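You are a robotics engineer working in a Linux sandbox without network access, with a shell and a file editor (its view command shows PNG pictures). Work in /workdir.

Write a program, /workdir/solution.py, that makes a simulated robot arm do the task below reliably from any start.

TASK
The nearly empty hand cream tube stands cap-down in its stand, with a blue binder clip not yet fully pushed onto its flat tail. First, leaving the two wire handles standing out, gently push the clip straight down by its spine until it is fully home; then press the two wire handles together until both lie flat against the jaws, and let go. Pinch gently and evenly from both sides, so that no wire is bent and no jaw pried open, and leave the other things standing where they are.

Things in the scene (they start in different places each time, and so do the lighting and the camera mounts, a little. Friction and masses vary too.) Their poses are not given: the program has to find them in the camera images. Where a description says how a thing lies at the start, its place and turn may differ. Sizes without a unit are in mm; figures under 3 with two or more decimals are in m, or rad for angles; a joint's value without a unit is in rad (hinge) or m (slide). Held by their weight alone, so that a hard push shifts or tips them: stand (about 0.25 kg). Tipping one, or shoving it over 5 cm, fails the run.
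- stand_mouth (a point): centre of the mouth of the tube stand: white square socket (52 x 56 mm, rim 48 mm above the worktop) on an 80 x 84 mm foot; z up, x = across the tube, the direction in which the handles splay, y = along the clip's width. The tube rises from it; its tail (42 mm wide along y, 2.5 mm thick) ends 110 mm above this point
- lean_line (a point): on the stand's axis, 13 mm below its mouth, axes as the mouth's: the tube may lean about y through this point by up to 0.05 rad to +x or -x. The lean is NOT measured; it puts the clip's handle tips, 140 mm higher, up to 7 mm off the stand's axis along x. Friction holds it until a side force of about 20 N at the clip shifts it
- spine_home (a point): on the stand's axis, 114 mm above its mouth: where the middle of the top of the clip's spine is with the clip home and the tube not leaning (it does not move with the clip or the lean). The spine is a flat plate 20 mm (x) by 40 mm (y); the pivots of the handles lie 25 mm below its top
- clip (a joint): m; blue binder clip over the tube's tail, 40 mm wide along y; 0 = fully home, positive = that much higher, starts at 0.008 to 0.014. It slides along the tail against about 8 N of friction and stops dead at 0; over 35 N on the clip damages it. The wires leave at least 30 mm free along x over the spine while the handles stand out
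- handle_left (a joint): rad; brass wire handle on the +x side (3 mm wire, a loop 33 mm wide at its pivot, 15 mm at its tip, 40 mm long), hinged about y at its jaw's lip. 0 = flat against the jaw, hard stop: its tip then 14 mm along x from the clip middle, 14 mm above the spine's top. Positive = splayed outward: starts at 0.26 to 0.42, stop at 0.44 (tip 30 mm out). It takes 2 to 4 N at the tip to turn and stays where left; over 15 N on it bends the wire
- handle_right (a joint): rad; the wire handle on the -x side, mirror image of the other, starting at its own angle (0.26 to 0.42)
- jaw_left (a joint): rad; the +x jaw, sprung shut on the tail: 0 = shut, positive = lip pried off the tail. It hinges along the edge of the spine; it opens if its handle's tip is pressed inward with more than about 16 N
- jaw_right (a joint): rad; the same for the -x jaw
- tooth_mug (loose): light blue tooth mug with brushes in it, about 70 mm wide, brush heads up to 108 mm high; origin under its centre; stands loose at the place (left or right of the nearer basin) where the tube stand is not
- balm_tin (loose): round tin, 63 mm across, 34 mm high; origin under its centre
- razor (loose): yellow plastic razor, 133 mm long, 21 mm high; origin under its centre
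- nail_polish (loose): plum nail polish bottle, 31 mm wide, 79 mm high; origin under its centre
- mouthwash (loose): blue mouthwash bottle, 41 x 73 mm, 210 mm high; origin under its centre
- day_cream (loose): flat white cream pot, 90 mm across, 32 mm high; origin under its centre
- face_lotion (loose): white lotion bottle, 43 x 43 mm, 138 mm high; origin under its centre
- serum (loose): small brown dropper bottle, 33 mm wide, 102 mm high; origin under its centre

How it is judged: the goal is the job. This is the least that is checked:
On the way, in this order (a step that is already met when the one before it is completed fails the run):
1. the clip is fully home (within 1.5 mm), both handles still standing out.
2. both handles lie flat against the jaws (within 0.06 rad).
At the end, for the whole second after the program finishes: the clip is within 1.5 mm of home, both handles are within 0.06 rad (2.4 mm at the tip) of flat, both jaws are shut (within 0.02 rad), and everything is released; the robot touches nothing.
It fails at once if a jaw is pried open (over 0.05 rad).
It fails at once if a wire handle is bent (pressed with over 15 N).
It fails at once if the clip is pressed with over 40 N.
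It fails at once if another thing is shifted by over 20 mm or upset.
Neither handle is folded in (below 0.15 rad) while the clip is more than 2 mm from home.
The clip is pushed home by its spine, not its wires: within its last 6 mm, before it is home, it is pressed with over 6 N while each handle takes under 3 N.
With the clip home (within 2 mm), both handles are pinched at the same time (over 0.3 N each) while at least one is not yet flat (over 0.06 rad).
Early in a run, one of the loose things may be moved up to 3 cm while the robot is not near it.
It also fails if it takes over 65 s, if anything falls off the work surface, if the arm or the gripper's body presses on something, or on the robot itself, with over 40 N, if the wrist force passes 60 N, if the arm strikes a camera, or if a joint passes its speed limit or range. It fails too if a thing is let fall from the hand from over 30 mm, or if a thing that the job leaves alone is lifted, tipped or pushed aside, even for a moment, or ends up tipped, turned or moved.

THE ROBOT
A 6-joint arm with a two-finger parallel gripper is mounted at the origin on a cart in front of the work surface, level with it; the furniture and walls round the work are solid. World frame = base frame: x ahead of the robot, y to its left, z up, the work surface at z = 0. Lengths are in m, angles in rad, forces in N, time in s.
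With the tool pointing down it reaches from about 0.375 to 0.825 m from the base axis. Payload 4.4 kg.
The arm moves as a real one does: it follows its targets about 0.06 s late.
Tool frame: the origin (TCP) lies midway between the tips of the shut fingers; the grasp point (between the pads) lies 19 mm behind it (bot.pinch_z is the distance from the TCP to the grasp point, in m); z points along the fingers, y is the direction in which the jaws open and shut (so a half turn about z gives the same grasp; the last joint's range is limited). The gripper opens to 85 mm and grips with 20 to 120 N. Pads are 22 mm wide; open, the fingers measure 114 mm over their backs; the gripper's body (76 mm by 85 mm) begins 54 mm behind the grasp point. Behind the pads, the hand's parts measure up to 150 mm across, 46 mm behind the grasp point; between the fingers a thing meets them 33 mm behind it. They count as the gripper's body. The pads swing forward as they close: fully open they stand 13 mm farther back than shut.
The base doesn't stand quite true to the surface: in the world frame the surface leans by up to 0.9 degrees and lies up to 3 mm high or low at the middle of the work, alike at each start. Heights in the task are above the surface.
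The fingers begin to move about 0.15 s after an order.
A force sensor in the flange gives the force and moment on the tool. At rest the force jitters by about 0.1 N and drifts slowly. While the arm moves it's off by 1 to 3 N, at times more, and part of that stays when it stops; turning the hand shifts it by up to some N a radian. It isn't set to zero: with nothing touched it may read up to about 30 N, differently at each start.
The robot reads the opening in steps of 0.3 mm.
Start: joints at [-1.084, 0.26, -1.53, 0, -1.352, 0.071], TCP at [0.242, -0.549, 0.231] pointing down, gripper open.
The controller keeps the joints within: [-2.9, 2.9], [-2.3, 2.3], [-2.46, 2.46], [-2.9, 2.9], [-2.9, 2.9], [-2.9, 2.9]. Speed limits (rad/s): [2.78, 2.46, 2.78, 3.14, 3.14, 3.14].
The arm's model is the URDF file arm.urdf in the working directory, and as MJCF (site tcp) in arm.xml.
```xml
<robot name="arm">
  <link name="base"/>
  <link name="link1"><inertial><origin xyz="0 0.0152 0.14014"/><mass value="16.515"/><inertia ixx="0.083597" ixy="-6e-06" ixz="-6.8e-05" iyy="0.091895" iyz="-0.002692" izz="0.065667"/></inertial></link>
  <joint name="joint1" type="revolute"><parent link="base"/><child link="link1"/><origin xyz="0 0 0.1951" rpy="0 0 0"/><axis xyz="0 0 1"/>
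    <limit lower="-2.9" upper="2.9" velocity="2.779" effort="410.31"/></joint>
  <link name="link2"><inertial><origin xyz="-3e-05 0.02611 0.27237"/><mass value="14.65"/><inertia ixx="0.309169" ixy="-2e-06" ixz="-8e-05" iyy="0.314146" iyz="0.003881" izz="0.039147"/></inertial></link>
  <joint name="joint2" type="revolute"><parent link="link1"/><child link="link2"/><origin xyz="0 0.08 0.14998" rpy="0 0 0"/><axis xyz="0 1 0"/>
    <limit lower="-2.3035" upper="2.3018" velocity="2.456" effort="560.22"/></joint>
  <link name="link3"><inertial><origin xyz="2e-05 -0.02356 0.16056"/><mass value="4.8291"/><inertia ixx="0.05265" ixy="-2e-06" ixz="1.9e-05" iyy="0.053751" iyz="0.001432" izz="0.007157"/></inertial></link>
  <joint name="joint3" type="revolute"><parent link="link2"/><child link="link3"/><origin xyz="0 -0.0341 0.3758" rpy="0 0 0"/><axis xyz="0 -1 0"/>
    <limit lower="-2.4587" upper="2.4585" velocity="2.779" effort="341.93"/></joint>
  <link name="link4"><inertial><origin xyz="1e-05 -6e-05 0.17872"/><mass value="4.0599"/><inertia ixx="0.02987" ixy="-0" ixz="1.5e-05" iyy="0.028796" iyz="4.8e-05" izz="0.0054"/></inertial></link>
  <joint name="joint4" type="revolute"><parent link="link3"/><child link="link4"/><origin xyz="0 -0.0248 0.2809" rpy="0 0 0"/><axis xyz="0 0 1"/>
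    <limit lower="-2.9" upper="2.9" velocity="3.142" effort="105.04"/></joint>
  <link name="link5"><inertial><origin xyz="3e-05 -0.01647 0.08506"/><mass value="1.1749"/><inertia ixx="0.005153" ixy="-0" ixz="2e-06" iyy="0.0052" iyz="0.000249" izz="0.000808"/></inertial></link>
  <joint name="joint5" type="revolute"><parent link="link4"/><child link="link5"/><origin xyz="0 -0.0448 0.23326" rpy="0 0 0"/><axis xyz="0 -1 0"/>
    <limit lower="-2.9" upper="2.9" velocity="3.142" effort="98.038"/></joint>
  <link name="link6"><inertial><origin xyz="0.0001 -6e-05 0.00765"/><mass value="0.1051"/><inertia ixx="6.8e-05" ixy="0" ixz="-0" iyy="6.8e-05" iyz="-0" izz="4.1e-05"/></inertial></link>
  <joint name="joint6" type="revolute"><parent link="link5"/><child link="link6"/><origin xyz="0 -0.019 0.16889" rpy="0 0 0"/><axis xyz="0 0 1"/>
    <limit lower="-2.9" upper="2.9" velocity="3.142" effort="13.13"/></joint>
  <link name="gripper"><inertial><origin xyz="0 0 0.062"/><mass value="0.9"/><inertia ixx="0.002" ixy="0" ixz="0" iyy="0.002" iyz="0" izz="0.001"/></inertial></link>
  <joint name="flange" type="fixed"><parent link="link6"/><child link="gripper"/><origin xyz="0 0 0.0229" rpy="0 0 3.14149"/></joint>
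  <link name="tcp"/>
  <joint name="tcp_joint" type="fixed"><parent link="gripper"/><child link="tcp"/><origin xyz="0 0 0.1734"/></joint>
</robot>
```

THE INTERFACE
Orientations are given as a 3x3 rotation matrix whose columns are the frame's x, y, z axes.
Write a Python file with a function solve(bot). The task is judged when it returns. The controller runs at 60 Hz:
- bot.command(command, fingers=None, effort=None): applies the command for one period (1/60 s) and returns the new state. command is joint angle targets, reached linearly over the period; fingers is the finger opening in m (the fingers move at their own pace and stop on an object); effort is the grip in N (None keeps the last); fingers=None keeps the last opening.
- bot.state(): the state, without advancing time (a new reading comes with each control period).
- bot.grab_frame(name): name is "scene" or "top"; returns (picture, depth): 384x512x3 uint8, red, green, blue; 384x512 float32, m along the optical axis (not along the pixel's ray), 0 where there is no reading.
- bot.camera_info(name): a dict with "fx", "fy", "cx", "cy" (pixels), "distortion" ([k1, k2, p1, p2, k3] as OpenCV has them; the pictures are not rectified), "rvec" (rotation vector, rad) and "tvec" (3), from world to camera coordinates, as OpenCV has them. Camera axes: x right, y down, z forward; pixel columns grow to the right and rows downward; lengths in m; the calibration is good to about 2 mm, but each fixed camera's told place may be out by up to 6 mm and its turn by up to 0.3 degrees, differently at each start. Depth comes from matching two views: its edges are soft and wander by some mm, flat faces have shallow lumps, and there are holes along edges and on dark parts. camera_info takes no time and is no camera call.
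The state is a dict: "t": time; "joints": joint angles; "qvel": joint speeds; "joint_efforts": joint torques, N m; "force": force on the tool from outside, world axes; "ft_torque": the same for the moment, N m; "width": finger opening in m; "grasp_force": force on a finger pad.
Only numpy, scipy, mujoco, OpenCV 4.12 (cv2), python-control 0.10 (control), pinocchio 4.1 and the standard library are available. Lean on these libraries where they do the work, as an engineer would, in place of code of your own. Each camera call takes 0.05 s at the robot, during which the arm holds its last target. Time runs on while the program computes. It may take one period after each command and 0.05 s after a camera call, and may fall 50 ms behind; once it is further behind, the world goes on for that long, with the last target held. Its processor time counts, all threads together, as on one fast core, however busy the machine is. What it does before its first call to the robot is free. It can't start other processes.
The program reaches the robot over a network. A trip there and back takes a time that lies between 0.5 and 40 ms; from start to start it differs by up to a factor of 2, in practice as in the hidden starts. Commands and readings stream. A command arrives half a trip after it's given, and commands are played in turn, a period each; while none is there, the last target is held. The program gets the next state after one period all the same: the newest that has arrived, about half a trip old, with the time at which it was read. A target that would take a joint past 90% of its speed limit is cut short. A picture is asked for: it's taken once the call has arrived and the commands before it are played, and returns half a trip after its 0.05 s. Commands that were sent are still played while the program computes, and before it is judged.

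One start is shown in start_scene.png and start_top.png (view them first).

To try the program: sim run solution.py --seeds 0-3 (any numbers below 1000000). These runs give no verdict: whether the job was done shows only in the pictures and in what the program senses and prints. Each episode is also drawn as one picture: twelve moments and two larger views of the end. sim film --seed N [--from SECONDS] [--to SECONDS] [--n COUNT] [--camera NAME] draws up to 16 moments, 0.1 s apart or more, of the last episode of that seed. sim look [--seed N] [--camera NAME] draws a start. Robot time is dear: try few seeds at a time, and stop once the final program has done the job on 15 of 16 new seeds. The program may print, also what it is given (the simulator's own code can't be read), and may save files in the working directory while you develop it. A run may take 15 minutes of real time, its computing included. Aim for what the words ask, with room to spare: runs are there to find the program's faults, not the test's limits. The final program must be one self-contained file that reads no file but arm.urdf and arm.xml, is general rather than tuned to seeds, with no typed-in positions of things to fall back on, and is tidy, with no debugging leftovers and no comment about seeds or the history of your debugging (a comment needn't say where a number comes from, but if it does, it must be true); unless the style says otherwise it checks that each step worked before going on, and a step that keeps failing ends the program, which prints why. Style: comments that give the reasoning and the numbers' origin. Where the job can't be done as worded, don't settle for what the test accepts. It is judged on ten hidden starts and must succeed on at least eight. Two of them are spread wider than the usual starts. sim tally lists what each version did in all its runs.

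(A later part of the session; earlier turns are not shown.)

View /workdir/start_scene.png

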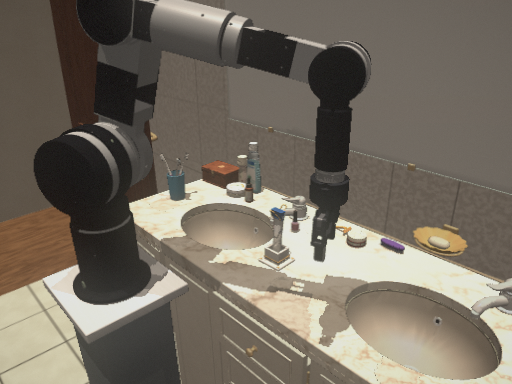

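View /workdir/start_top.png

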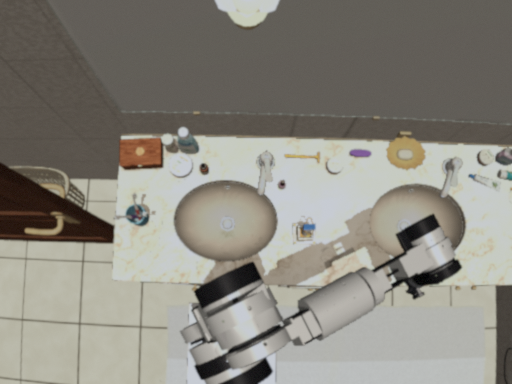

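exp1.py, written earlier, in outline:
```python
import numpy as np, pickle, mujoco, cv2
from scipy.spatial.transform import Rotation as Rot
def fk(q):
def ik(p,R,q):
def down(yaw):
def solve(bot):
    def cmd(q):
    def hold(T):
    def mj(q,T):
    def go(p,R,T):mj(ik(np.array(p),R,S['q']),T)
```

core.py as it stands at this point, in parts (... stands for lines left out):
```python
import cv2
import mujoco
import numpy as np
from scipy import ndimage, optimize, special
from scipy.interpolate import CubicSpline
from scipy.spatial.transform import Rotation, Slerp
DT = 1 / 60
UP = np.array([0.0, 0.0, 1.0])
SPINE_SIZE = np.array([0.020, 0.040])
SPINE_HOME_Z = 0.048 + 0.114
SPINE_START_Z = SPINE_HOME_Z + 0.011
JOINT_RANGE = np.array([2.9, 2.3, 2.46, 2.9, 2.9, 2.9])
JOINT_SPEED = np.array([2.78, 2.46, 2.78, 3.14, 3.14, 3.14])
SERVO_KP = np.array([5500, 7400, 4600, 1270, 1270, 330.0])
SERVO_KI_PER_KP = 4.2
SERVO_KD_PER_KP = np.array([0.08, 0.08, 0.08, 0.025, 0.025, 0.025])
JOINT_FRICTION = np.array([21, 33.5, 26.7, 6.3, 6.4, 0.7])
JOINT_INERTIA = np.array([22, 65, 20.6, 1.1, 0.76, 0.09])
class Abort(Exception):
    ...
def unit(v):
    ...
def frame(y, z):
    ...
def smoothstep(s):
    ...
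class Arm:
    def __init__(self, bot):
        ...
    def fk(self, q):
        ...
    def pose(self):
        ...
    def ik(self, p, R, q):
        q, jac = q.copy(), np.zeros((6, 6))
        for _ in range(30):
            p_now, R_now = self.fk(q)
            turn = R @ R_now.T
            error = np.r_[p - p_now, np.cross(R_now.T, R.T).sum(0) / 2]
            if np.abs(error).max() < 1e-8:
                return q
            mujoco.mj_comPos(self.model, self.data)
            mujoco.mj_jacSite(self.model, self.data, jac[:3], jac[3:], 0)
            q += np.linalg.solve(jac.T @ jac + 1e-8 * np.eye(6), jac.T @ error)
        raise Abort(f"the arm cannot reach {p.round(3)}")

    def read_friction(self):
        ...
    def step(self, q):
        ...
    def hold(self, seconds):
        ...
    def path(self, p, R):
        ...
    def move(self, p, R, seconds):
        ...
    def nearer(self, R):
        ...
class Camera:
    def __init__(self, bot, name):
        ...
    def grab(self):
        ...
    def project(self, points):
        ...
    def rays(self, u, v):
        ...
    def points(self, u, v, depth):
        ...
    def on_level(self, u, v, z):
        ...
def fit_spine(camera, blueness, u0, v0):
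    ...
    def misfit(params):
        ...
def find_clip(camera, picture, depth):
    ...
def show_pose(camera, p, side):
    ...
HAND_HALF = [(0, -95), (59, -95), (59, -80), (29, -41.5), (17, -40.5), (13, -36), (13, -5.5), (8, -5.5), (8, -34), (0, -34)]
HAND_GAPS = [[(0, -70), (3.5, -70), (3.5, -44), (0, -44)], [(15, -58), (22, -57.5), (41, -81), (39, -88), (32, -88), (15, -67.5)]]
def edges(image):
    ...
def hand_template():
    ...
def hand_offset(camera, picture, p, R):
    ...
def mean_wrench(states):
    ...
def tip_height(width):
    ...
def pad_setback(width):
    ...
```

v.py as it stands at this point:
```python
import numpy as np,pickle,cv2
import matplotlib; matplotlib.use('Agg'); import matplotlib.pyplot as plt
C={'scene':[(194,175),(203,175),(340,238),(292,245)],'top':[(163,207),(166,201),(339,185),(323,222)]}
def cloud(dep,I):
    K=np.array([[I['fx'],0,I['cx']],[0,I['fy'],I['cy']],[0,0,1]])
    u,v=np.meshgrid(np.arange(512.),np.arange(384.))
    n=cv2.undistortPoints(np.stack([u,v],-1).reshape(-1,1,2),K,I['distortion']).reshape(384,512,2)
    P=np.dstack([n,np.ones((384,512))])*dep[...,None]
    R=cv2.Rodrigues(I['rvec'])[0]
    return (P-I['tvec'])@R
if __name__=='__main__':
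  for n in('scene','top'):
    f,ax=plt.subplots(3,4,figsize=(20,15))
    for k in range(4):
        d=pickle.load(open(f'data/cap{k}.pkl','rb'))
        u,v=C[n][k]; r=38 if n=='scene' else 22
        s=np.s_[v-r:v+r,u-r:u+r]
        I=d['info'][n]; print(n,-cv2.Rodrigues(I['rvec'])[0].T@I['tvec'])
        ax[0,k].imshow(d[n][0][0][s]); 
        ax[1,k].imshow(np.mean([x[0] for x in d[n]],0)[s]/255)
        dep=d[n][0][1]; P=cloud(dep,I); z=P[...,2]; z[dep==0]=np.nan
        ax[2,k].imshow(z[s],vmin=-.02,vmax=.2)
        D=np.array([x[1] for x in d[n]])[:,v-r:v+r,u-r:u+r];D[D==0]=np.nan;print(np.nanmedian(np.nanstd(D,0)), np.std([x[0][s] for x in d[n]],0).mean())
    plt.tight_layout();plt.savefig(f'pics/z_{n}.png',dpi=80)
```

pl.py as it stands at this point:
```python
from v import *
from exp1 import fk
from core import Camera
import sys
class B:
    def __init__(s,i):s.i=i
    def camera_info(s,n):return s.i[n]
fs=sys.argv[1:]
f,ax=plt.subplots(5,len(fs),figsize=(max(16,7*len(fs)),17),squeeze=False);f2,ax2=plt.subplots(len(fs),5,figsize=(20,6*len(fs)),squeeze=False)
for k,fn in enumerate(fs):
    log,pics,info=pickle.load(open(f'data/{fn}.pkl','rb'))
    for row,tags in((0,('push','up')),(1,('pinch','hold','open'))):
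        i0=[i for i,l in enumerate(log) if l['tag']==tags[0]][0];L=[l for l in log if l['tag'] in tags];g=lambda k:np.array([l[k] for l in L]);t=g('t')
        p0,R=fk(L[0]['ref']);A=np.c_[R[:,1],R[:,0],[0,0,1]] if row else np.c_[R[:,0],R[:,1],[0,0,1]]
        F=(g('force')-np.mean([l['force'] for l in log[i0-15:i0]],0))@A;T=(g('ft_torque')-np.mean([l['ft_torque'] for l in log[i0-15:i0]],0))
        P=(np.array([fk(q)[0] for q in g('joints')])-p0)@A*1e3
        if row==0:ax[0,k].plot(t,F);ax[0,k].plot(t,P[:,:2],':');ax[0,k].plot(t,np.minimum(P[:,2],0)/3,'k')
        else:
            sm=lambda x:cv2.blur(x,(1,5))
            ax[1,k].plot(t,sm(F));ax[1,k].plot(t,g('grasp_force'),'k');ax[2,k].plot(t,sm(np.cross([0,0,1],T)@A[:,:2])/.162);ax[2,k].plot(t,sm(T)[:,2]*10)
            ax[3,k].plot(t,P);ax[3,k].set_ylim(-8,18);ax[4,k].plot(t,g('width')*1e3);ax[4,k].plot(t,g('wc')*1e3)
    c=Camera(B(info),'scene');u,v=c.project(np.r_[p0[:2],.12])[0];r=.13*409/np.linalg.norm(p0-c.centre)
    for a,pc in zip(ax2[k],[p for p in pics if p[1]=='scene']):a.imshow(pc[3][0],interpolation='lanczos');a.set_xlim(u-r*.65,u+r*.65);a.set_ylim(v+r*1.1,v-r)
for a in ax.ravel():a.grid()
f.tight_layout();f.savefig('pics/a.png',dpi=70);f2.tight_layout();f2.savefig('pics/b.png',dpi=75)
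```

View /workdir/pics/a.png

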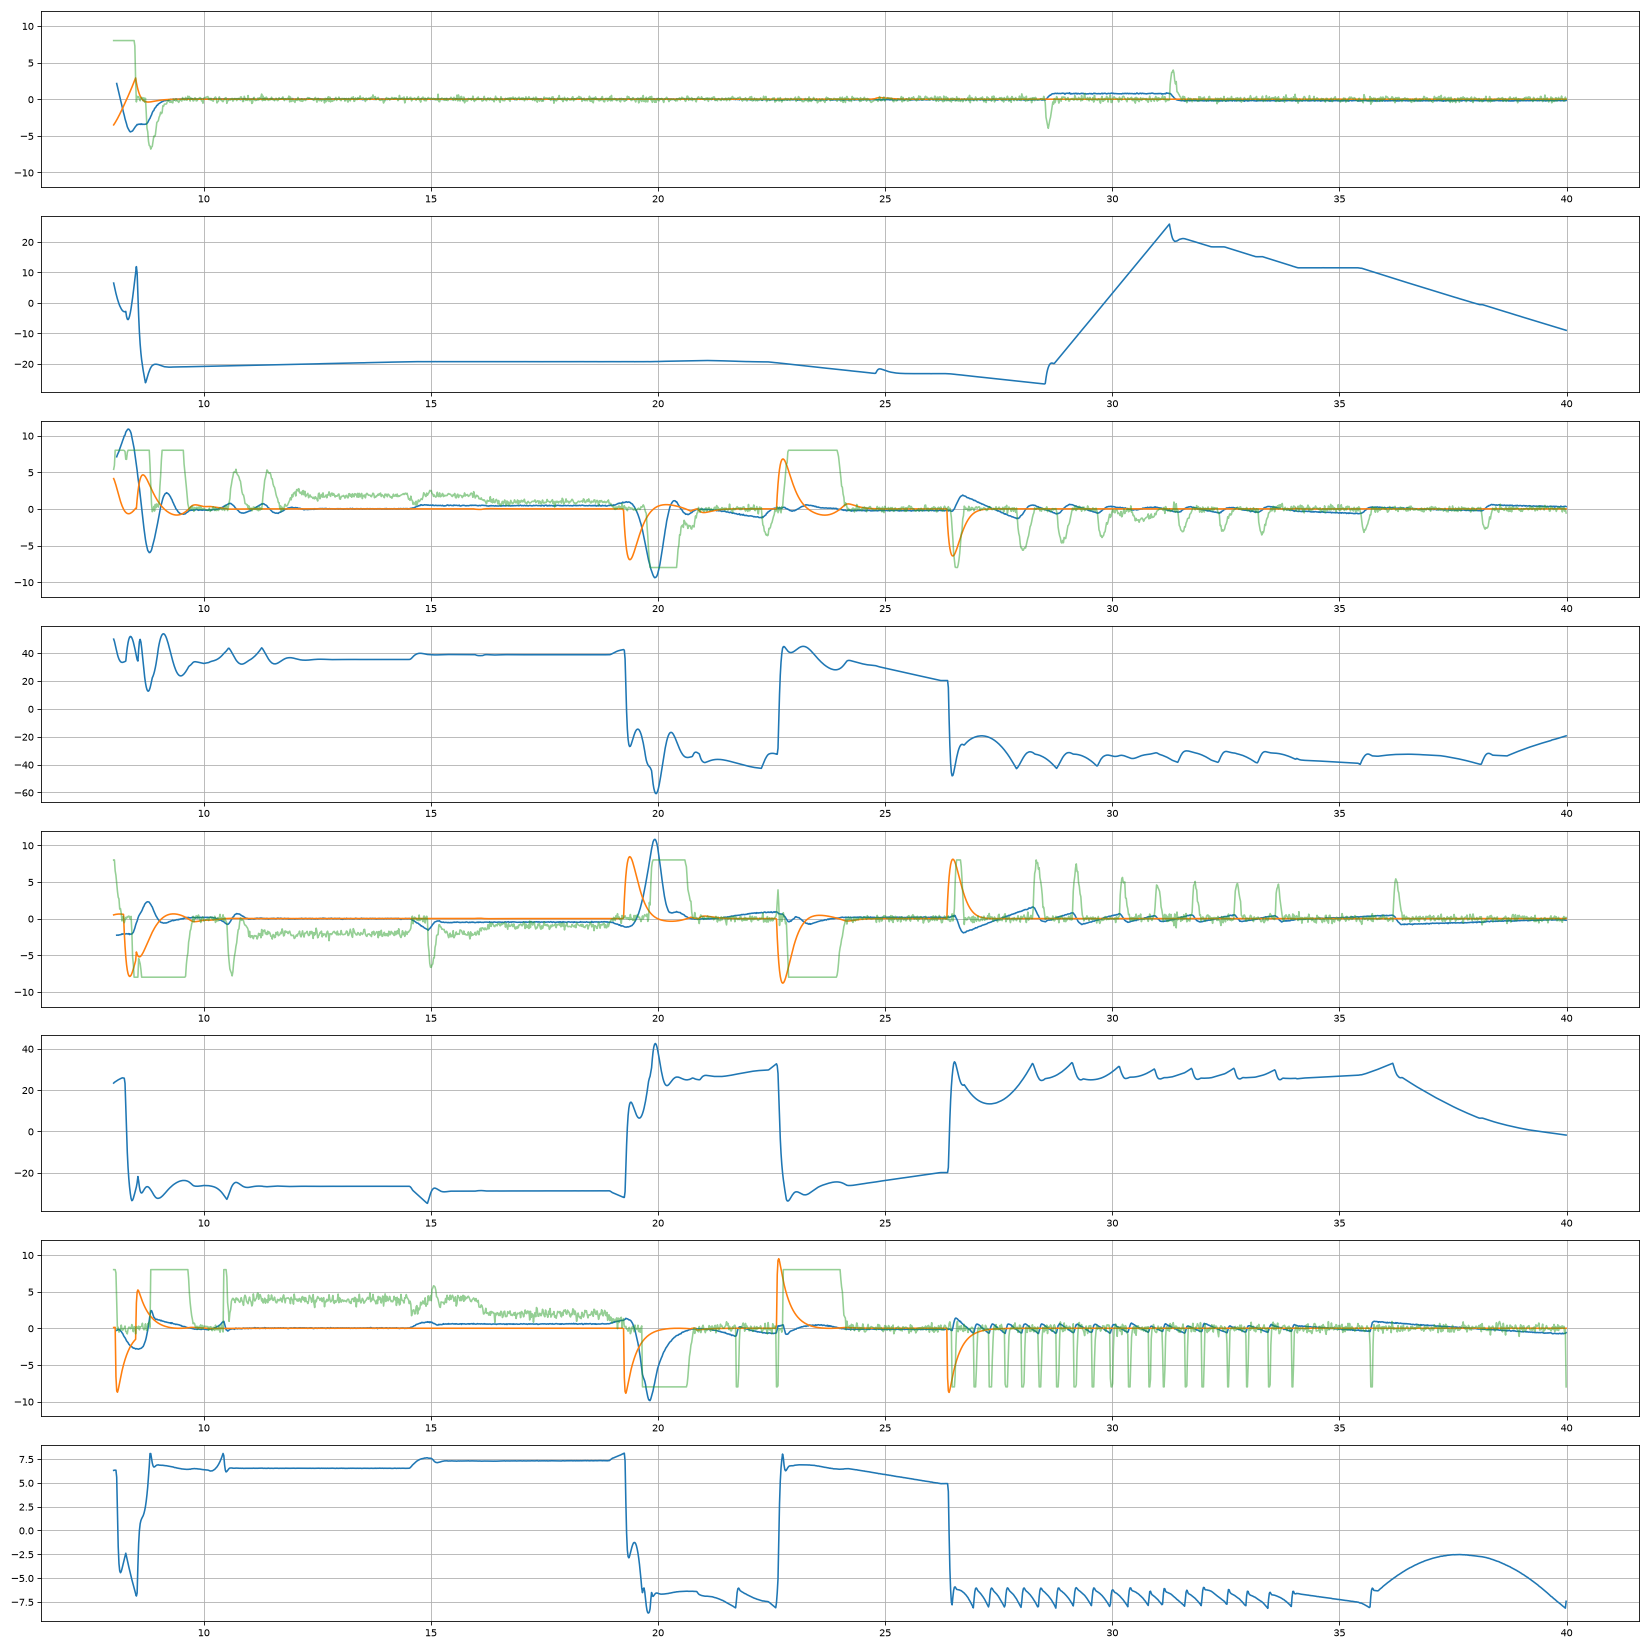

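```bash
cd /workdir; cat > solution.py <<'E'
"""Push a binder clip home on a tube's tail, then fold its two wire handles flat.

1. Find the clip's blue spine in the overhead picture. That camera's told pose may be out by
   15 mm at the worktop (6 mm, and 0.3 degrees over 1.7 m), while the fingers have only 4 mm to
   spare between the wires. So the hand is shown to the camera beside the clip, and the error
   seen on the hand is taken off the clip's place.
2. Push the spine down with the shut fingertips until the force shows the stop.
3. Turn the hand a quarter turn and pinch the handles. The weakest grip (20 N) would bend them
   (15 N), so the opening is narrowed bit by bit and the fingers never stall on the wires.

Units are m, rad, N and s unless a comment says mm.
"""
from collections import deque

import cv2
import mujoco
import numpy as np
from scipy import optimize, special
from scipy.interpolate import CubicSpline
from scipy.spatial.transform import Rotation, Slerp

DT = 1 / 60
UP = np.array([0.0, 0.0, 1.0])

# The clip, from the task's description.
SPINE_HOME_Z = 0.048 + 0.114            # stand's mouth above the worktop + spine above the mouth
SPINE_START_Z = SPINE_HOME_Z + 0.011    # it starts 8 to 14 mm above home
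WIRE = 0.003
HANDLE_LENGTH = 0.040
PIVOT_DEPTH = 0.025                     # below the spine's top
PIVOT_OUT = 0.0051                      # a flat handle's tip is 14 mm out and 39 mm above its pivot
FLAT_WIDTH = 2 * 0.014 + WIRE           # over both tips, handles flat
SPLAYED_WIDTH = 2 * 0.030 + WIRE        # over both tips, handles at their outer stops

# The arm's limits, from the task's description.
JOINT_RANGE = np.array([2.9, 2.3, 2.46, 2.9, 2.9, 2.9])
JOINT_SPEED = np.array([2.78, 2.46, 2.78, 3.14, 3.14, 3.14])

# The joint servos act as PID controllers against dry friction. Gains and friction (N m) are
# rounded from logs of joint torque and tracking error, with joint 4 given joint 5's gains.
# The inertias are the diagonal of the model's mass matrix with the hand over the worktop.
SERVO_KP = np.array([5500, 7400, 4600, 1270, 1270, 330.0])
SERVO_KI_PER_KP = 4.2
SERVO_KD_PER_KP = np.array([0.08, 0.08, 0.08, 0.025, 0.025, 0.025])
JOINT_FRICTION = np.array([21, 33.5, 26.7, 6.3, 6.4, 0.7])
JOINT_INERTIA = np.array([22, 65, 20.6, 1.1, 0.76, 0.09])

# One half of the shut hand's black outline and the gaps in it, as (tool y, tool z) in mm, traced
# from overhead pictures taken at SHOW_ANGLE. Showing the hand from opposite sides fixed its z.
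HAND_OUTLINE = [(0, -95), (59, -95), (59, -80), (29, -41.5), (17, -40.5), (13, -36), (13, -5.5),
                (8, -5.5), (8, -34), (0, -34)]
HAND_GAPS = [[(0, -70), (3.5, -70), (3.5, -44), (0, -44)],
             [(15, -58), (22, -57.5), (41, -81), (39, -88), (32, -88), (15, -67.5)]]
SHOW_ANGLE = np.radians(62)             # between fingers and line of sight: the wrist hides nothing

HOVER_Z = SPINE_START_Z + 0.055         # some 30 mm over the highest the handles' tips can be


class Abort(Exception):
    """A step cannot be done or keeps failing; the message says why."""


def unit(v):
    return v / np.linalg.norm(v)


def tool_frame(y, z):
    return np.column_stack([np.cross(y, z), y, z])


def smoothstep(s):
    """Minimum-jerk ramp from 0 to 1."""
    return s ** 3 * (10 - 15 * s + 6 * s * s)


class Arm:
    """Kinematics and motion.

    Left to itself a joint sticks whenever it reverses, until its servo has wound up against the
    friction, and the TCP swerves by up to 5 mm. So each target is given a lead that makes the
    servo supply the friction and inertia torques at once, which leaves under 1 mm.
    """

    def __init__(self, bot):
        self.model = mujoco.MjModel.from_xml_path("arm.xml")
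        self.data = mujoco.MjData(self.model)
        self.bot = bot
        self.state = bot.state()
        self.q = self.state["joints"].copy()    # where the joints are meant to be
        self.dq = np.zeros(6)
        self.lead = np.zeros(6)
        self.opening = self.state["width"]
        self.read_servos()

    def fk(self, q):
        self.data.qpos[:] = q
        mujoco.mj_kinematics(self.model, self.data)
        site = self.data.site("tcp")
        return site.xpos.copy(), site.xmat.reshape(3, 3).copy()

    def pose(self):
        """The measured TCP position and orientation."""
        return self.fk(self.state["joints"])

    def target(self):
        """The ordered TCP position and orientation."""
        return self.fk(self.q)

    def ik(self, p, R, q):
        """Newton's method from the nearby solution q."""
        q, jac = q.copy(), np.zeros((6, 6))
        for _ in range(30):
            p_now, R_now = self.fk(q)
            error = np.r_[p - p_now, np.cross(R_now.T, R.T).sum(0) / 2]
            if np.abs(error).max() < 1e-8:
                return q
            mujoco.mj_comPos(self.model, self.data)
            mujoco.mj_jacSite(self.model, self.data, jac[:3], jac[3:], self.model.site("tcp").id)
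            q += np.linalg.solve(jac.T @ jac + 1e-8 * np.eye(6), jac.T @ error)
        raise Abort(f"the arm cannot reach {p.round(3)}")

    def read_servos(self):
        """At rest: learn from the joint torques how far each servo's integrator is wound up."""
        self.data.qpos[:] = self.state["joints"]
        mujoco.mj_forward(self.model, self.data)
        torque = self.state["joint_efforts"] - self.data.qfrc_bias
        self.wound = torque / SERVO_KP - (self.q + self.lead - self.state["joints"])
        self.friction = np.clip(self.wound * SERVO_KP, -JOINT_FRICTION, JOINT_FRICTION)

    def step(self, q, pressing=False):
        """One control period. The lead is the wanted torque passed through the inverse of the PID.

        While the tool presses on something the servos stop integrating (their error then stays in
        proportion to the load), so the lead has to be kept up.
        """
        dq = (q - self.q) / DT
        moving = np.abs(dq) > 1e-4
        self.friction[moving] = (np.sign(dq) * JOINT_FRICTION)[moving]
        wanted = (self.friction + JOINT_INERTIA * (dq - self.dq) / DT) / SERVO_KP
        self.lead += (wanted - self.wound - self.lead) * DT / SERVO_KD_PER_KP
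        if not pressing:
            self.wound += SERVO_KI_PER_KP * self.lead * DT
        self.q, self.dq = q, dq
        self.state = self.bot.command(q + self.lead, fingers=self.opening, effort=20)

    def step_to(self, p, R, pressing=False):
        self.step(self.ik(p, R, self.q), pressing)

    def hold(self, seconds):
        for _ in range(round(seconds / DT)):
            self.step(self.q)

    def path(self, p, R):
        """Joint waypoints to a pose, the TCP sweeping round the base rather than cutting past it."""
        p0, R0 = self.target()
        s = np.linspace(0, 1, 25)
        ends = [(np.hypot(v[0], v[1]), np.arctan2(v[1], v[0]), v[2]) for v in (p0, p)]
        turns = Slerp([0, 1], Rotation.from_matrix([R0, R]))(s).as_matrix()
        joints = [self.q]
        for (radius, bearing, z), turn in zip(np.linspace(*ends, len(s))[1:], turns[1:]):
            point = np.array([radius * np.cos(bearing), radius * np.sin(bearing), z])
            joints.append(self.ik(point, turn, joints[-1]))
        if (np.abs(joints) > JOINT_RANGE - 0.03).any():
            raise Abort(f"the way to {p.round(3)} leaves the joints' range")
        return np.array(joints)

    def move(self, p, R, seconds):
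        """Move smoothly, taking longer if a joint would pass half its speed limit."""
        joints = self.path(p, R)
        curve = CubicSpline(np.linspace(0, 1, len(joints)), joints)
        rates = np.diff(curve(smoothstep(np.linspace(0, 1, 51))), axis=0) * 50
        seconds = max(seconds, np.max(np.abs(rates) / (0.5 * JOINT_SPEED)))
        self.read_servos()
        for q in curve(smoothstep(np.linspace(0, 1, round(seconds / DT) + 1)[1:])):
            self.step(q)

    def move_either_way(self, p, R, seconds):
        """A half turn about the fingers gives the same hand: take the nearer one in range."""
        if R[:, 1] @ self.target()[1][:, 1] < 0:
            R = R * [-1, -1, 1]
        try:
            self.move(p, R, seconds)
        except Abort:
            self.move(p, R * [-1, -1, 1], seconds)

    def rise_to(self, z, seconds):
        p, R = self.target()
        self.move(np.array([p[0], p[1], z]), R, seconds)


class Camera:
    """A fixed camera at its told pose."""

    def __init__(self, bot, name):
        self.bot, self.name = bot, name
        info = bot.camera_info(name)
        self.K = np.array([[info["fx"], 0, info["cx"]], [0, info["fy"], info["cy"]], [0, 0, 1]])
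        self.distortion, self.rvec, self.tvec = (
            np.asarray(info[key], float) for key in ("distortion", "rvec", "tvec"))
        self.R = cv2.Rodrigues(self.rvec)[0]
        self.centre = -self.R.T @ self.tvec

    def grab(self):
        picture, depth = self.bot.grab_frame(self.name)
        return picture.astype(np.float32), depth

    def project(self, points):
        pixels, _ = cv2.projectPoints(points.reshape(-1, 3), self.rvec, self.tvec, self.K, self.distortion)
        return pixels.reshape(*points.shape[:-1], 2)

    def rays(self, u, v):
        """World directions through the pixels, scaled to unit depth."""
        pixels = np.column_stack([u, v]).astype(float)[:, None]
        xy = cv2.undistortPoints(pixels, self.K, self.distortion)[:, 0]
        return np.column_stack([xy, np.ones(len(xy))]) @ self.R

    def heights(self, u, v, depth):
        return self.centre[2] + self.rays(u, v)[:, 2] * depth[v, u]

    def on_level(self, u, v, z):
        rays = self.rays(u, v)
        return self.centre + rays * (z - self.centre[2]) / rays[:, 2:]


# ---------------------------------------------------------------- finding the clip

def fit_spine(camera, blueness, u0, v0):
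    """Fit a blurred rectangle round pixel (u0, v0): x, y, yaw, width, length (mm) and blueness.

    The spine is only 6 by 12 pixels, so its pose lies in the shading of its edge pixels.
    """
    v, u = np.mgrid[v0 - 9:v0 + 10, u0 - 9:u0 + 10].reshape(2, -1)
    xy = camera.on_level(u, v, SPINE_START_Z)[:, :2] * 1000
    seen = np.maximum(blueness[v, u], 0)        # the brass beside it would count as negative
    core = xy[seen > 0.5 * seen.max()]
    across = np.linalg.eigh(np.cov(core.T, bias=True))[1][:, 0]

    def misfit(params):
        x, y, yaw, width, length, level, floor, blur = params
        local = (xy - [x, y]) @ [[np.cos(yaw), -np.sin(yaw)], [np.sin(yaw), np.cos(yaw)]]
        half = np.array([width, length]) / 2
        cover = special.ndtr((local + half) / blur) - special.ndtr((local - half) / blur)
        return floor + level * cover.prod(1) - seen

    guess = [*core.mean(0), np.arctan2(across[1], across[0]), 20, 40, seen.max(), 0, 2.5]
    return optimize.least_squares(misfit, guess, x_scale=[1, 1, 0.05, 1, 1, 0.05, 0.05, 1],
                                  loss="soft_l1", f_scale=0.04, max_nfev=30).x[:6]


def find_spine(camera, picture, depth):
    """The spine's middle and the yaw of the clip's x axis as the camera tells them, or None.

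    The mug and the mouthwash are blue too, but paler, and of another height or shape.
    """
    # The worktop serves as the white card for the light's colour and strength.
    v, u = np.mgrid[:depth.shape[0]:6, :depth.shape[1]:6].reshape(2, -1)
    worktop = np.abs(camera.heights(u, v, depth)) < 0.02
    red, _, blue = cv2.split(picture / np.median(picture[v[worktop], u[worktop]], axis=0))
    blueness = blue - red
    # Blue over red measures about 2.3 on the spine and 1.6 on the mug.
    mask = (blue > 1.7 * red) & (blueness > 0.08)
    _, labels, stats, centres = cv2.connectedComponentsWithStats(mask.astype(np.uint8))
    areas = stats[:, cv2.CC_STAT_AREA]
    fits = []
    for label in np.flatnonzero((areas >= 15) & (areas <= 150)):
        v, u = np.nonzero((labels == label) & (depth > 0))
        u0, v0 = centres[label].round().astype(int)
        if len(u) < 3 or not (9 <= u0 < mask.shape[1] - 9 and 9 <= v0 < mask.shape[0] - 9):
            continue
        # Soft depth edges drag the rim's readings down towards the worktop: use the upper ones.
        if abs(np.percentile(camera.heights(u, v, depth), 75) - SPINE_START_Z) > 0.04:
            continue
        x, y, yaw, width, length, level = fit_spine(camera, blueness, u0, v0)
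        if 12 < width < 24 and 32 < length < 46:    # the 20 x 40 mm spine shows as about 16 x 38
            fits.append((level, x / 1000, y / 1000, yaw))
    if not fits:
        return None
    _, x, y, yaw = max(fits)
    return np.array([x, y, SPINE_START_Z]), yaw


def edges(image):
    image = cv2.GaussianBlur(image, (0, 0), 2)
    return np.dstack([cv2.Sobel(image, cv2.CV_32F, 1, 0), cv2.Sobel(image, cv2.CV_32F, 0, 1)])


def hand_template():
    """The hand's edges on a 0.5 mm grid over y = -60..60 and z = -85..0 mm."""
    shape = np.ones((2 * 95 + 1, 2 * 120 + 1), np.float32)
    for polygon, shade in [(HAND_OUTLINE, 0)] + [(gap, 1) for gap in HAND_GAPS]:
        for side in (1, -1):
            cv2.fillPoly(shape, [np.int32((np.array(polygon) * [side, 1] + [60, 95]) * 2)], shade)
    return edges(cv2.GaussianBlur(shape, (0, 0), 4))[2 * 10:]      # 2 mm: the camera's own blur


def camera_error(camera, picture, p, R):
    """How far, level, the shut hand at (p, R) appears from where it is, or None if it isn't seen.

    The picture is laid onto the plane of the fingers, 25 mm wider all round than the template.
    Edges are matched, not shades, because the ground behind may be marble, basin or shadow.
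    """
    z, y = np.mgrid[-110:25.1:0.5, -85:85.1:0.5] / 1000
    pixels = camera.project(p + y[..., None] * R[:, 1] + z[..., None] * R[:, 2])
    flat = cv2.remap(np.sqrt(picture.mean(2)), pixels.astype(np.float32), None, cv2.INTER_CUBIC)
    match = cv2.matchTemplate(edges(flat), hand_template(), cv2.TM_CCORR_NORMED)
    _, score, _, corner = cv2.minMaxLoc(match)
    if score < 0.42:                            # measured: 0.6 to 0.9 on the hand, 0.2 off it
        return None
    offset = R[:, 1:] @ (np.array(corner) / 2 - 25) / 1000
    ray = p - camera.centre
    return offset - ray * offset[2] / ray[2]


def first_sight(arm, camera):
    """Raise the hand clear of everything on the worktop and find the clip roughly."""
    arm.opening = 0.0
    arm.rise_to(HOVER_Z + 0.1, 1.0)
    sight = find_spine(camera, *camera.grab())
    if sight is None:
        # The forearm may be in the way: swing it further from the worktop.
        swing = Rotation.from_rotvec(-0.35 * UP).as_matrix()
        p, R = arm.target()
        arm.move(swing @ p, swing @ R, 1.2)
        arm.hold(0.2)
        sight = find_spine(camera, *camera.grab())
    if sight is None:
        raise Abort("the clip's blue spine is not to be seen from above")
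    return sight[0]


def locate_clip(arm, camera):
    """The spine's middle and the clip's x axis in the arm's frame, from two views that agree."""
    rough = first_sight(arm, camera)
    # The hand points outward from the robot's middle and stops 90 mm short of the clip, so that
    # neither it nor the forearm hides the clip. Below x = 0.44 that would overfold the elbow.
    side = np.copysign(1, rough[1])
    beside = np.array([max(rough[0], 0.46), rough[1] - side * 0.09, HOVER_Z])
    views = []
    for count, shift in enumerate([(-0.02, 0), (0.02, 0), (0.04, 0.04), (0, 0.06)]):
        p = beside + [shift[0], -side * shift[1], 0]
        ray = unit(p - camera.centre)
        y = unit(np.cross(ray, [0, side, 0]))
        R = tool_frame(y, Rotation.from_rotvec(y * SHOW_ANGLE).apply(ray))
        if count == 0:
            arm.move_either_way(p + 0.1 * UP, R, 2.5)
        arm.move_either_way(p, R, 1.0)
        arm.hold(0.3)
        picture, depth = camera.grab()
        error = camera_error(camera, picture, *arm.pose())
        sight = find_spine(camera, picture, depth)
        if error is None or sight is None:
            continue
        spine, across = sight[0] - error, np.array([np.cos(sight[1]), np.sin(sight[1]), 0])
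        for other_spine, other_across in views:
            cosine = across @ other_across      # the clip looks the same after a half turn
            if np.linalg.norm(spine - other_spine) < 0.002 and abs(cosine) > np.cos(0.05):
                return (spine + other_spine) / 2, unit(across + np.sign(cosine) * other_across)
        views.append((spine, across))
    raise Abort(f"no two views of hand and clip agree ({len(views)} of 4 showed both)")


# ---------------------------------------------------------------- pushing it home

def press_down(arm):
    """Creep down to a hard stop and unload again: the heights of first touch and of the stop."""
    p, R = arm.target()
    readings = deque(maxlen=15)
    for _ in range(readings.maxlen):
        arm.hold(DT)
        readings.append(arm.state["force"][2])
    zero = np.mean(readings)
    readings = deque(maxlen=3)

    def load():
        readings.append(arm.state["force"][2] - zero)
        return np.mean(readings)

    arm.read_servos()
    touch, speed, sliding = arm.pose()[0][2], 0.0, []
    while True:
        z, force = arm.pose()[0][2], load()
        if force < 3:                           # above the sensor's wander, below the clip's 8 N
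            touch = z
        # The stop comes after 8 mm at the soonest, so the first 5 mm show the sliding force. The
        # stop is a rise of 6 N over that; met at 2 mm/s it overshoots by about 2 N (35 N is harm).
        early = touch - z < 0.005
        if early and touch - z > 0.001:
            sliding.append(force)
        limit = 20 if early or not sliding else np.clip(np.median(sliding) + 6, 14, 22)
        if force > limit:
            break
        if z < SPINE_HOME_Z - 0.015:            # lower than the worktop's lean can account for
            raise Abort("the fingertips went past the clip's home without meeting a stop")
        speed += np.clip((0.004 if early else 0.002) - speed, -0.0002, 0.0002)
        p = p - speed * DT * UP
        arm.step_to(p, R, pressing=force > 3)
    # Take the load off slowly, or the pads would drag the light stand sideways as the joints reverse.
    while load() > 3 and p[2] < z + 0.002:
        p = p + 0.003 * DT * UP
        arm.step_to(p, R, pressing=True)
    for _ in range(round(0.3 / DT)):
        p = p + 0.003 * DT * UP
        arm.step_to(p, R)
    return touch, z


def push_home(arm, spine, across):
    """Push the clip down to its stop, and return the height of the spine's top there."""
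    # The shut fingertips measure 22 mm across the pads and 26 mm over their backs, so the pads'
    # width goes between the wires and the fingers' backs face along the clip.
    R = tool_frame(np.cross(UP, across), -UP)
    arm.move_either_way(np.array([*spine[:2], HOVER_Z]), R, 2.0)
    highest_touch = -np.inf
    for _ in range(2):
        # The spine may be 3 mm higher than SPINE_START_Z and the worktop some 8 mm.
        arm.rise_to(SPINE_START_Z + 0.014, 1.3)
        arm.hold(0.2)
        touch, stop = press_down(arm)
        highest_touch = max(highest_touch, touch)
        travel = highest_touch - stop
        if travel > 0.006:                      # 8 to 14 mm are due
            print(f"clip slid {travel * 1000:.1f} mm to its stop at z = {stop:.4f}")
            arm.rise_to(stop + 0.04, 1.2)
            return stop
    raise Abort(f"the clip stopped after {travel * 1000:.1f} mm, too soon to be home")


# ---------------------------------------------------------------- folding the handles

def pinch_height(width):
    """TCP height over the spine that keeps the handles' tips 11 mm up the pads at this opening.

    The tips rise on their arcs, and the pads swing forward as on a 57 mm link, which gives the
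    stated 13 mm between open and shut. Wider than the handles can splay, the line goes on straight.
    """
    reach = min(width, SPLAYED_WIDTH)
    tip = np.sqrt(HANDLE_LENGTH ** 2 - ((reach - WIRE) / 2 - PIVOT_OUT) ** 2) - PIVOT_DEPTH
    setback = 0.0567 - np.sqrt(0.057 ** 2 - (reach / 2 - 0.0055) ** 2)
    return tip - setback - 0.011 - 0.7 * (width - reach)


def closing_speed(width):
    """Brisk in the run-up and steady on the wires, so that the rising arm never slows enough to
    stick and slip (below some 2 mm/s), and down to 1 mm/s before the handles come flat."""
    return np.interp(width, [FLAT_WIDTH + 0.0005, FLAT_WIDTH + 0.004, 0.045, 0.064, 0.080],
                     [0.001, 0.009, 0.008, 0.0055, 0.012])


def squeeze(arm, home):
    """Close on the handles while rising with their tips; return the opening and pad force reached.

    The pads' friction coefficient on the wire measures about 1. If the tips had to slide up the
    pads, a splayed handle would nearly lock and take over 15 N. If the hand rose too fast it would
    lift the 2.5 N stand. So the rise follows the tips, trimmed to bear down with about 2.5 N.
    """
    width, speed, trim = 0.082, 0.0, 0.0
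    arm.opening = width
    R = arm.target()[1]
    arm.move(home + pinch_height(width) * UP, R, 1.5)
    arm.hold(0.2)
    arm.read_servos()
    delayed = deque([width] * 6, maxlen=6)      # the fingers answer 0.1 s later than the arm
    free_force = deque([arm.state["force"][2]], maxlen=30)
    bearing = 0.0
    for _ in range(round(11 / DT)):
        grip = arm.state["grasp_force"]
        if width < FLAT_WIDTH - 0.0008 or (grip > 7.5 and arm.state["width"] < FLAT_WIDTH):
            break
        if grip < 0.05:
            free_force.append(arm.state["force"][2])    # zeroed on the move, so with its error
        bearing += 0.3 * (arm.state["force"][2] - np.mean(free_force) - bearing)
        if grip > 0.8 and width > FLAT_WIDTH + 0.002:
            # The hold is about 15 N/mm stiff, so 0.3 mm/s per N settles in a quarter second.
            trim = np.clip(trim + 0.0003 * (bearing - 2.5) * DT, -0.005, 0.003)
        # Turning a handle takes 4 N at most; towards 8.5 N the fingers wait for the arm.
        speed = min(speed + 0.03 * DT, closing_speed(width) * np.clip((8.5 - grip) / 2, 0, 1))
        width -= speed * DT
        arm.opening = width
        delayed.append(width)
        arm.step_to(home + (pinch_height(delayed[0]) + trim) * UP, R)
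    arm.hold(0.3)
    return arm.state["width"], arm.state["grasp_force"]


def fold_handles(arm, home, across):
    """Pinch both handles flat and let go."""
    arm.opening = 0.082
    arm.move_either_way(home + 0.04 * UP, tool_frame(across, -UP), 1.3)
    for _ in range(2):
        width, grip = squeeze(arm, home)
        arm.opening = 0.082
        arm.hold(0.8)
        # Wires that press on pads no further apart than this are both flat.
        if width < FLAT_WIDTH + 0.0003 and grip > 1.5:
            print(f"handles flat: pads {width * 1000:.1f} mm apart, pressing with {grip:.1f} N")
            return
    raise Abort(f"the handles did not come flat (pads {width * 1000:.1f} mm apart, {grip:.1f} N)")


def solve(bot):
    arm = Arm(bot)
    camera = Camera(bot, "top")
    try:
        spine, across = locate_clip(arm, camera)
        home_z = push_home(arm, spine, across)
        # The touch tells how high the worktop really is, and with that where along the slanting
        # line of sight the spine lay.
        ray = spine - camera.centre
        home = spine + ray / ray[2] * (home_z - SPINE_HOME_Z)
        home[2] = home_z
        fold_handles(arm, home, across)
    except Abort as reason:
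        print(f"stopped: {reason}")
    arm.rise_to(max(arm.target()[0][2], HOVER_Z + 0.02), 1.5)
    arm.hold(0.2)
E
cat > dev.txt <<'E'

# ---- dev instrumentation
_solve=solve
def solve(bot):
    b=Rec(bot);sc=Camera(b,'scene');g=globals()
    oi=Arm.__init__
    def init(s,x):oi(s,x);b.arm=s
    Arm.__init__=init
    def wrap(n,tag=None,snap=False,show=False):
        f=g[n]
        def w(*a,**k):
            if snap:sc.grab()
            if tag:b.tag=tag
            r=f(*a,**k)
            if tag:b.tag=tag+'_after'
            if show:print(n,np.round(np.hstack(r),4) if r is not None else None)
            return r
        g[n]=w
    wrap('press_down','push',True);wrap('push_home',None,True);wrap('squeeze','pinch',True);wrap('camera_error',show=True);wrap('locate_clip',show=True)
    try:_solve(b);sc.grab()
    finally:b.save(NAME)
E
cat > mk.sh <<'E'
(cat solution.py rec.txt dev.txt; echo "NAME='$1'") > dev.py
E
cat > t2.py <<'E'
from solution import *
import pickle,glob
class B:
    def __init__(s,i):s.i=i
    def camera_info(s,n):return s.i[n]
for k in range(4):
    d=pickle.load(open(f'data/cap{k}.pkl','rb'));print(find_spine(Camera(B(d['info']),'top'),d['top'][0][0].astype('f'),d['top'][0][1]))
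for fn in glob.glob('data/e[23]_*'):
    log,pics,info=pickle.load(open(fn,'rb'));im,dep=pics[0][3];print(find_spine(Camera(B(info),'top'),im.astype('f'),dep))
print([(w,round(pinch_height(w/1e3)*1e3,2)) for w in(82,64,63,62,55,45,35,31)])
E
python3 t2.py; sh mk.sh d1; sim run dev.py --seeds 0,3,5
cat > pl.py <<'E'
from v import *
from exp1 import fk
from core import Camera
import sys
class B:
    def __init__(s,i):s.i=i
    def camera_info(s,n):return s.i[n]
fs=sys.argv[1:]
f,ax=plt.subplots(4,len(fs),figsize=(max(16,7*len(fs)),15),squeeze=False);f2,ax2=plt.subplots(4,len(fs),figsize=(3.2*len(fs),17),squeeze=False)
for k,fn in enumerate(fs):
    log,pics,info=pickle.load(open(f'data/{fn}.pkl','rb'))
    for row,tag in((0,'push'),(1,'pinch')):
        I=[i for i,l in enumerate(log) if l['tag']==tag]
        if not I:continue
        L=log[I[0]+(110 if row else 0):I[-1]+50];g=lambda k:np.array([l[k] for l in L]);t=g('t')
        p0,R=fk(L[0]['ref']);A=np.c_[R[:,1],R[:,0],[0,0,1]] if row else np.c_[R[:,0],R[:,1],[0,0,1]]
        i1=np.argmax(g('grasp_force')>.02) if row else 20
        F=(g('force')-g('force')[i1-20:i1].mean(0))@A;T=g('ft_torque')-g('ft_torque')[i1-20:i1].mean(0)
        P=(np.array([fk(q)[0] for q in g('joints')])-p0)@A*1e3;Z=np.array([fk(q)[0][2] for q in g('ref')])*1e3-p0[2]*1e3
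        sm=lambda x:cv2.blur(x,(1,5))
        if row==0:ax[0,k].plot(t,F);ax[0,k].plot(t,P[:,:2],':');ax[0,k].plot(t,np.minimum(P[:,2],0)/3,'k');ax[0,k].set_title(fn);s0=f'{fn} push peak {F[:,2].max():.1f} plateau {np.median(F[F[:,2]>4,2]):.1f} swerve {np.abs(P[:,:2]).max():.1f}'
        else:
            ax[1,k].plot(t,sm(F));ax[1,k].plot(t,g('grasp_force'),'k');ax[2,k].plot(t,sm(np.cross([0,0,1],T)@A[:,:2])/.162);ax[2,k].plot(t,sm(T)[:,2]*10)
            ax[3,k].plot(t,P[:,:2]);ax[3,k].plot(t[4:],P[4:,2]-Z[:-4]);ax[3,k].plot(t,np.gradient(Z)*60);ax[3,k].plot(t,g('width')*1e2,'k')
            m=g('grasp_force')>.02;w=g('width')*1e3
            print(s0,f'| pinch N {g("grasp_force").max():.1f} Fz {sm(F)[m,2].min():.1f}..{sm(F)[m,2].max():.1f} first {w[i1]:.1f} both {w[np.argmax(g("grasp_force")>.9)]:.1f}')
    c=Camera(B(info),'scene');u,v=c.project(np.r_[p0[:2],.12])[0];r=.13*409/np.linalg.norm(p0-c.centre)
    for a,pc in zip(ax2[:,k],[p for p in pics if p[1]=='scene']):a.imshow(pc[3][0],interpolation='lanczos');a.set_xlim(u-r*.65,u+r*.65);a.set_ylim(v+r*1.1,v-r*.8)
for a in ax.ravel():a.grid()
f.tight_layout();f.savefig('pics/a.png',dpi=80 if len(fs)<4 else 65);f2.tight_layout();f2.savefig('pics/b.png',dpi=75)
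E
python3 pl.py d1_0 d1_1 d1_2
```

View /workdir/pics/a.png

View /workdir/pics/b.png

```text
(array([0.48039413, 0.26735426, 0.173     ]), np.float64(2.6456381694656583))
(array([0.51197763, 0.25979736, 0.173     ]), np.float64(2.5531555472412477))
(array([ 0.5466334 , -0.37867257,  0.173     ]), np.float64(-3.108247335666128))
(array([ 0.39453185, -0.32481271,  0.173     ]), np.float64(-2.312642917326844))
(array([0.5519769 , 0.27854776, 0.173     ]), np.float64(2.6445960524459955))
(array([0.52121373, 0.28276838, 0.173     ]), np.float64(2.604689314623559))
(array([0.48037254, 0.26732907, 0.173     ]), np.float64(2.6452254593371807))
(array([ 0.36812779, -0.27516   ,  0.173     ]), np.float64(2.6857132000987876))
[(82, np.float64(-23.97)), (64, np.float64(-11.37)), (63, np.float64(-10.67)), (62, np.float64(-10.03)), (55, np.float64(-6.01)), (45, np.float64(-1.59)), (35, np.float64(1.51)), (31, np.float64(2.41))]
seed 0: ran (37.6 s, 0.56 s of it while the program computed)
  peaks (forces smoothed over 0.04 s; joint_speed as a share of its limit): {'wrist_N': 16.68, 'joint_speed': 0.5}
  printed:
    camera_error [ 0.0051 -0.0003  0.    ]
    camera_error [ 0.0051 -0.0008  0.    ]
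    locate_clip [ 0.5069  0.2603  0.173  -0.8317  0.5553  0.    ]
    clip slid 13.0 mm to its stop at z = 0.1623
    handles flat: pads 30.4 mm apart, pressing with 4.6 N
    saved d1 1
seed 3: ran (39.88 s, 0.88 s of it while the program computed)
  peaks (forces smoothed over 0.04 s; joint_speed as a share of its limit): {'wrist_N': 14.41, 'joint_speed': 0.5}
  printed:
    camera_error [-0.     -0.0062  0.    ]
    camera_error [-0.     -0.0062  0.    ]
    locate_clip [ 0.5466 -0.3724  0.173  -0.9994 -0.0338  0.    ]
    clip slid 10.5 mm to its stop at z = 0.1600
    handles flat: pads 30.4 mm apart, pressing with 5.4 N
    saved d1 0
seed 5: ran (40.23 s, 0.5 s of it while the program computed)
  peaks (forces smoothed over 0.04 s; joint_speed as a share of its limit): {'wrist_N': 14.69, 'joint_speed': 0.5}
  printed:
    camera_error [-0.002   0.0005  0.    ]
    camera_error [-0.002  0.     0.   ]
    locate_clip [ 0.3701 -0.2754  0.173  -0.8994  0.4371  0.    ]
    clip slid 12.0 mm to its stop at z = 0.1625
    handles flat: pads 30.4 mm apart, pressing with 4.0 N
    saved d1 2
seed 0 drawn, picture: /workdir/pics/film_12_0.png
seed 3 drawn, picture: /workdir/pics/film_12_3.png
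seed 5 drawn, picture: /workdir/pics/film_12_5.png
3 run
d1_0 push peak 14.8 plateau 8.5 swerve 2.1 | pinch N 5.8 Fz -2.4..6.3 first 56.6 both 55.5
d1_1 push peak 15.6 plateau 7.2 swerve 2.5 | pinch N 4.6 Fz -2.1..6.1 first 59.3 both 54.9
d1_2 push peak 15.1 plateau 8.4 swerve 2.5 | pinch N 4.0 Fz -2.4..4.9 first 54.3 both 54.0
```

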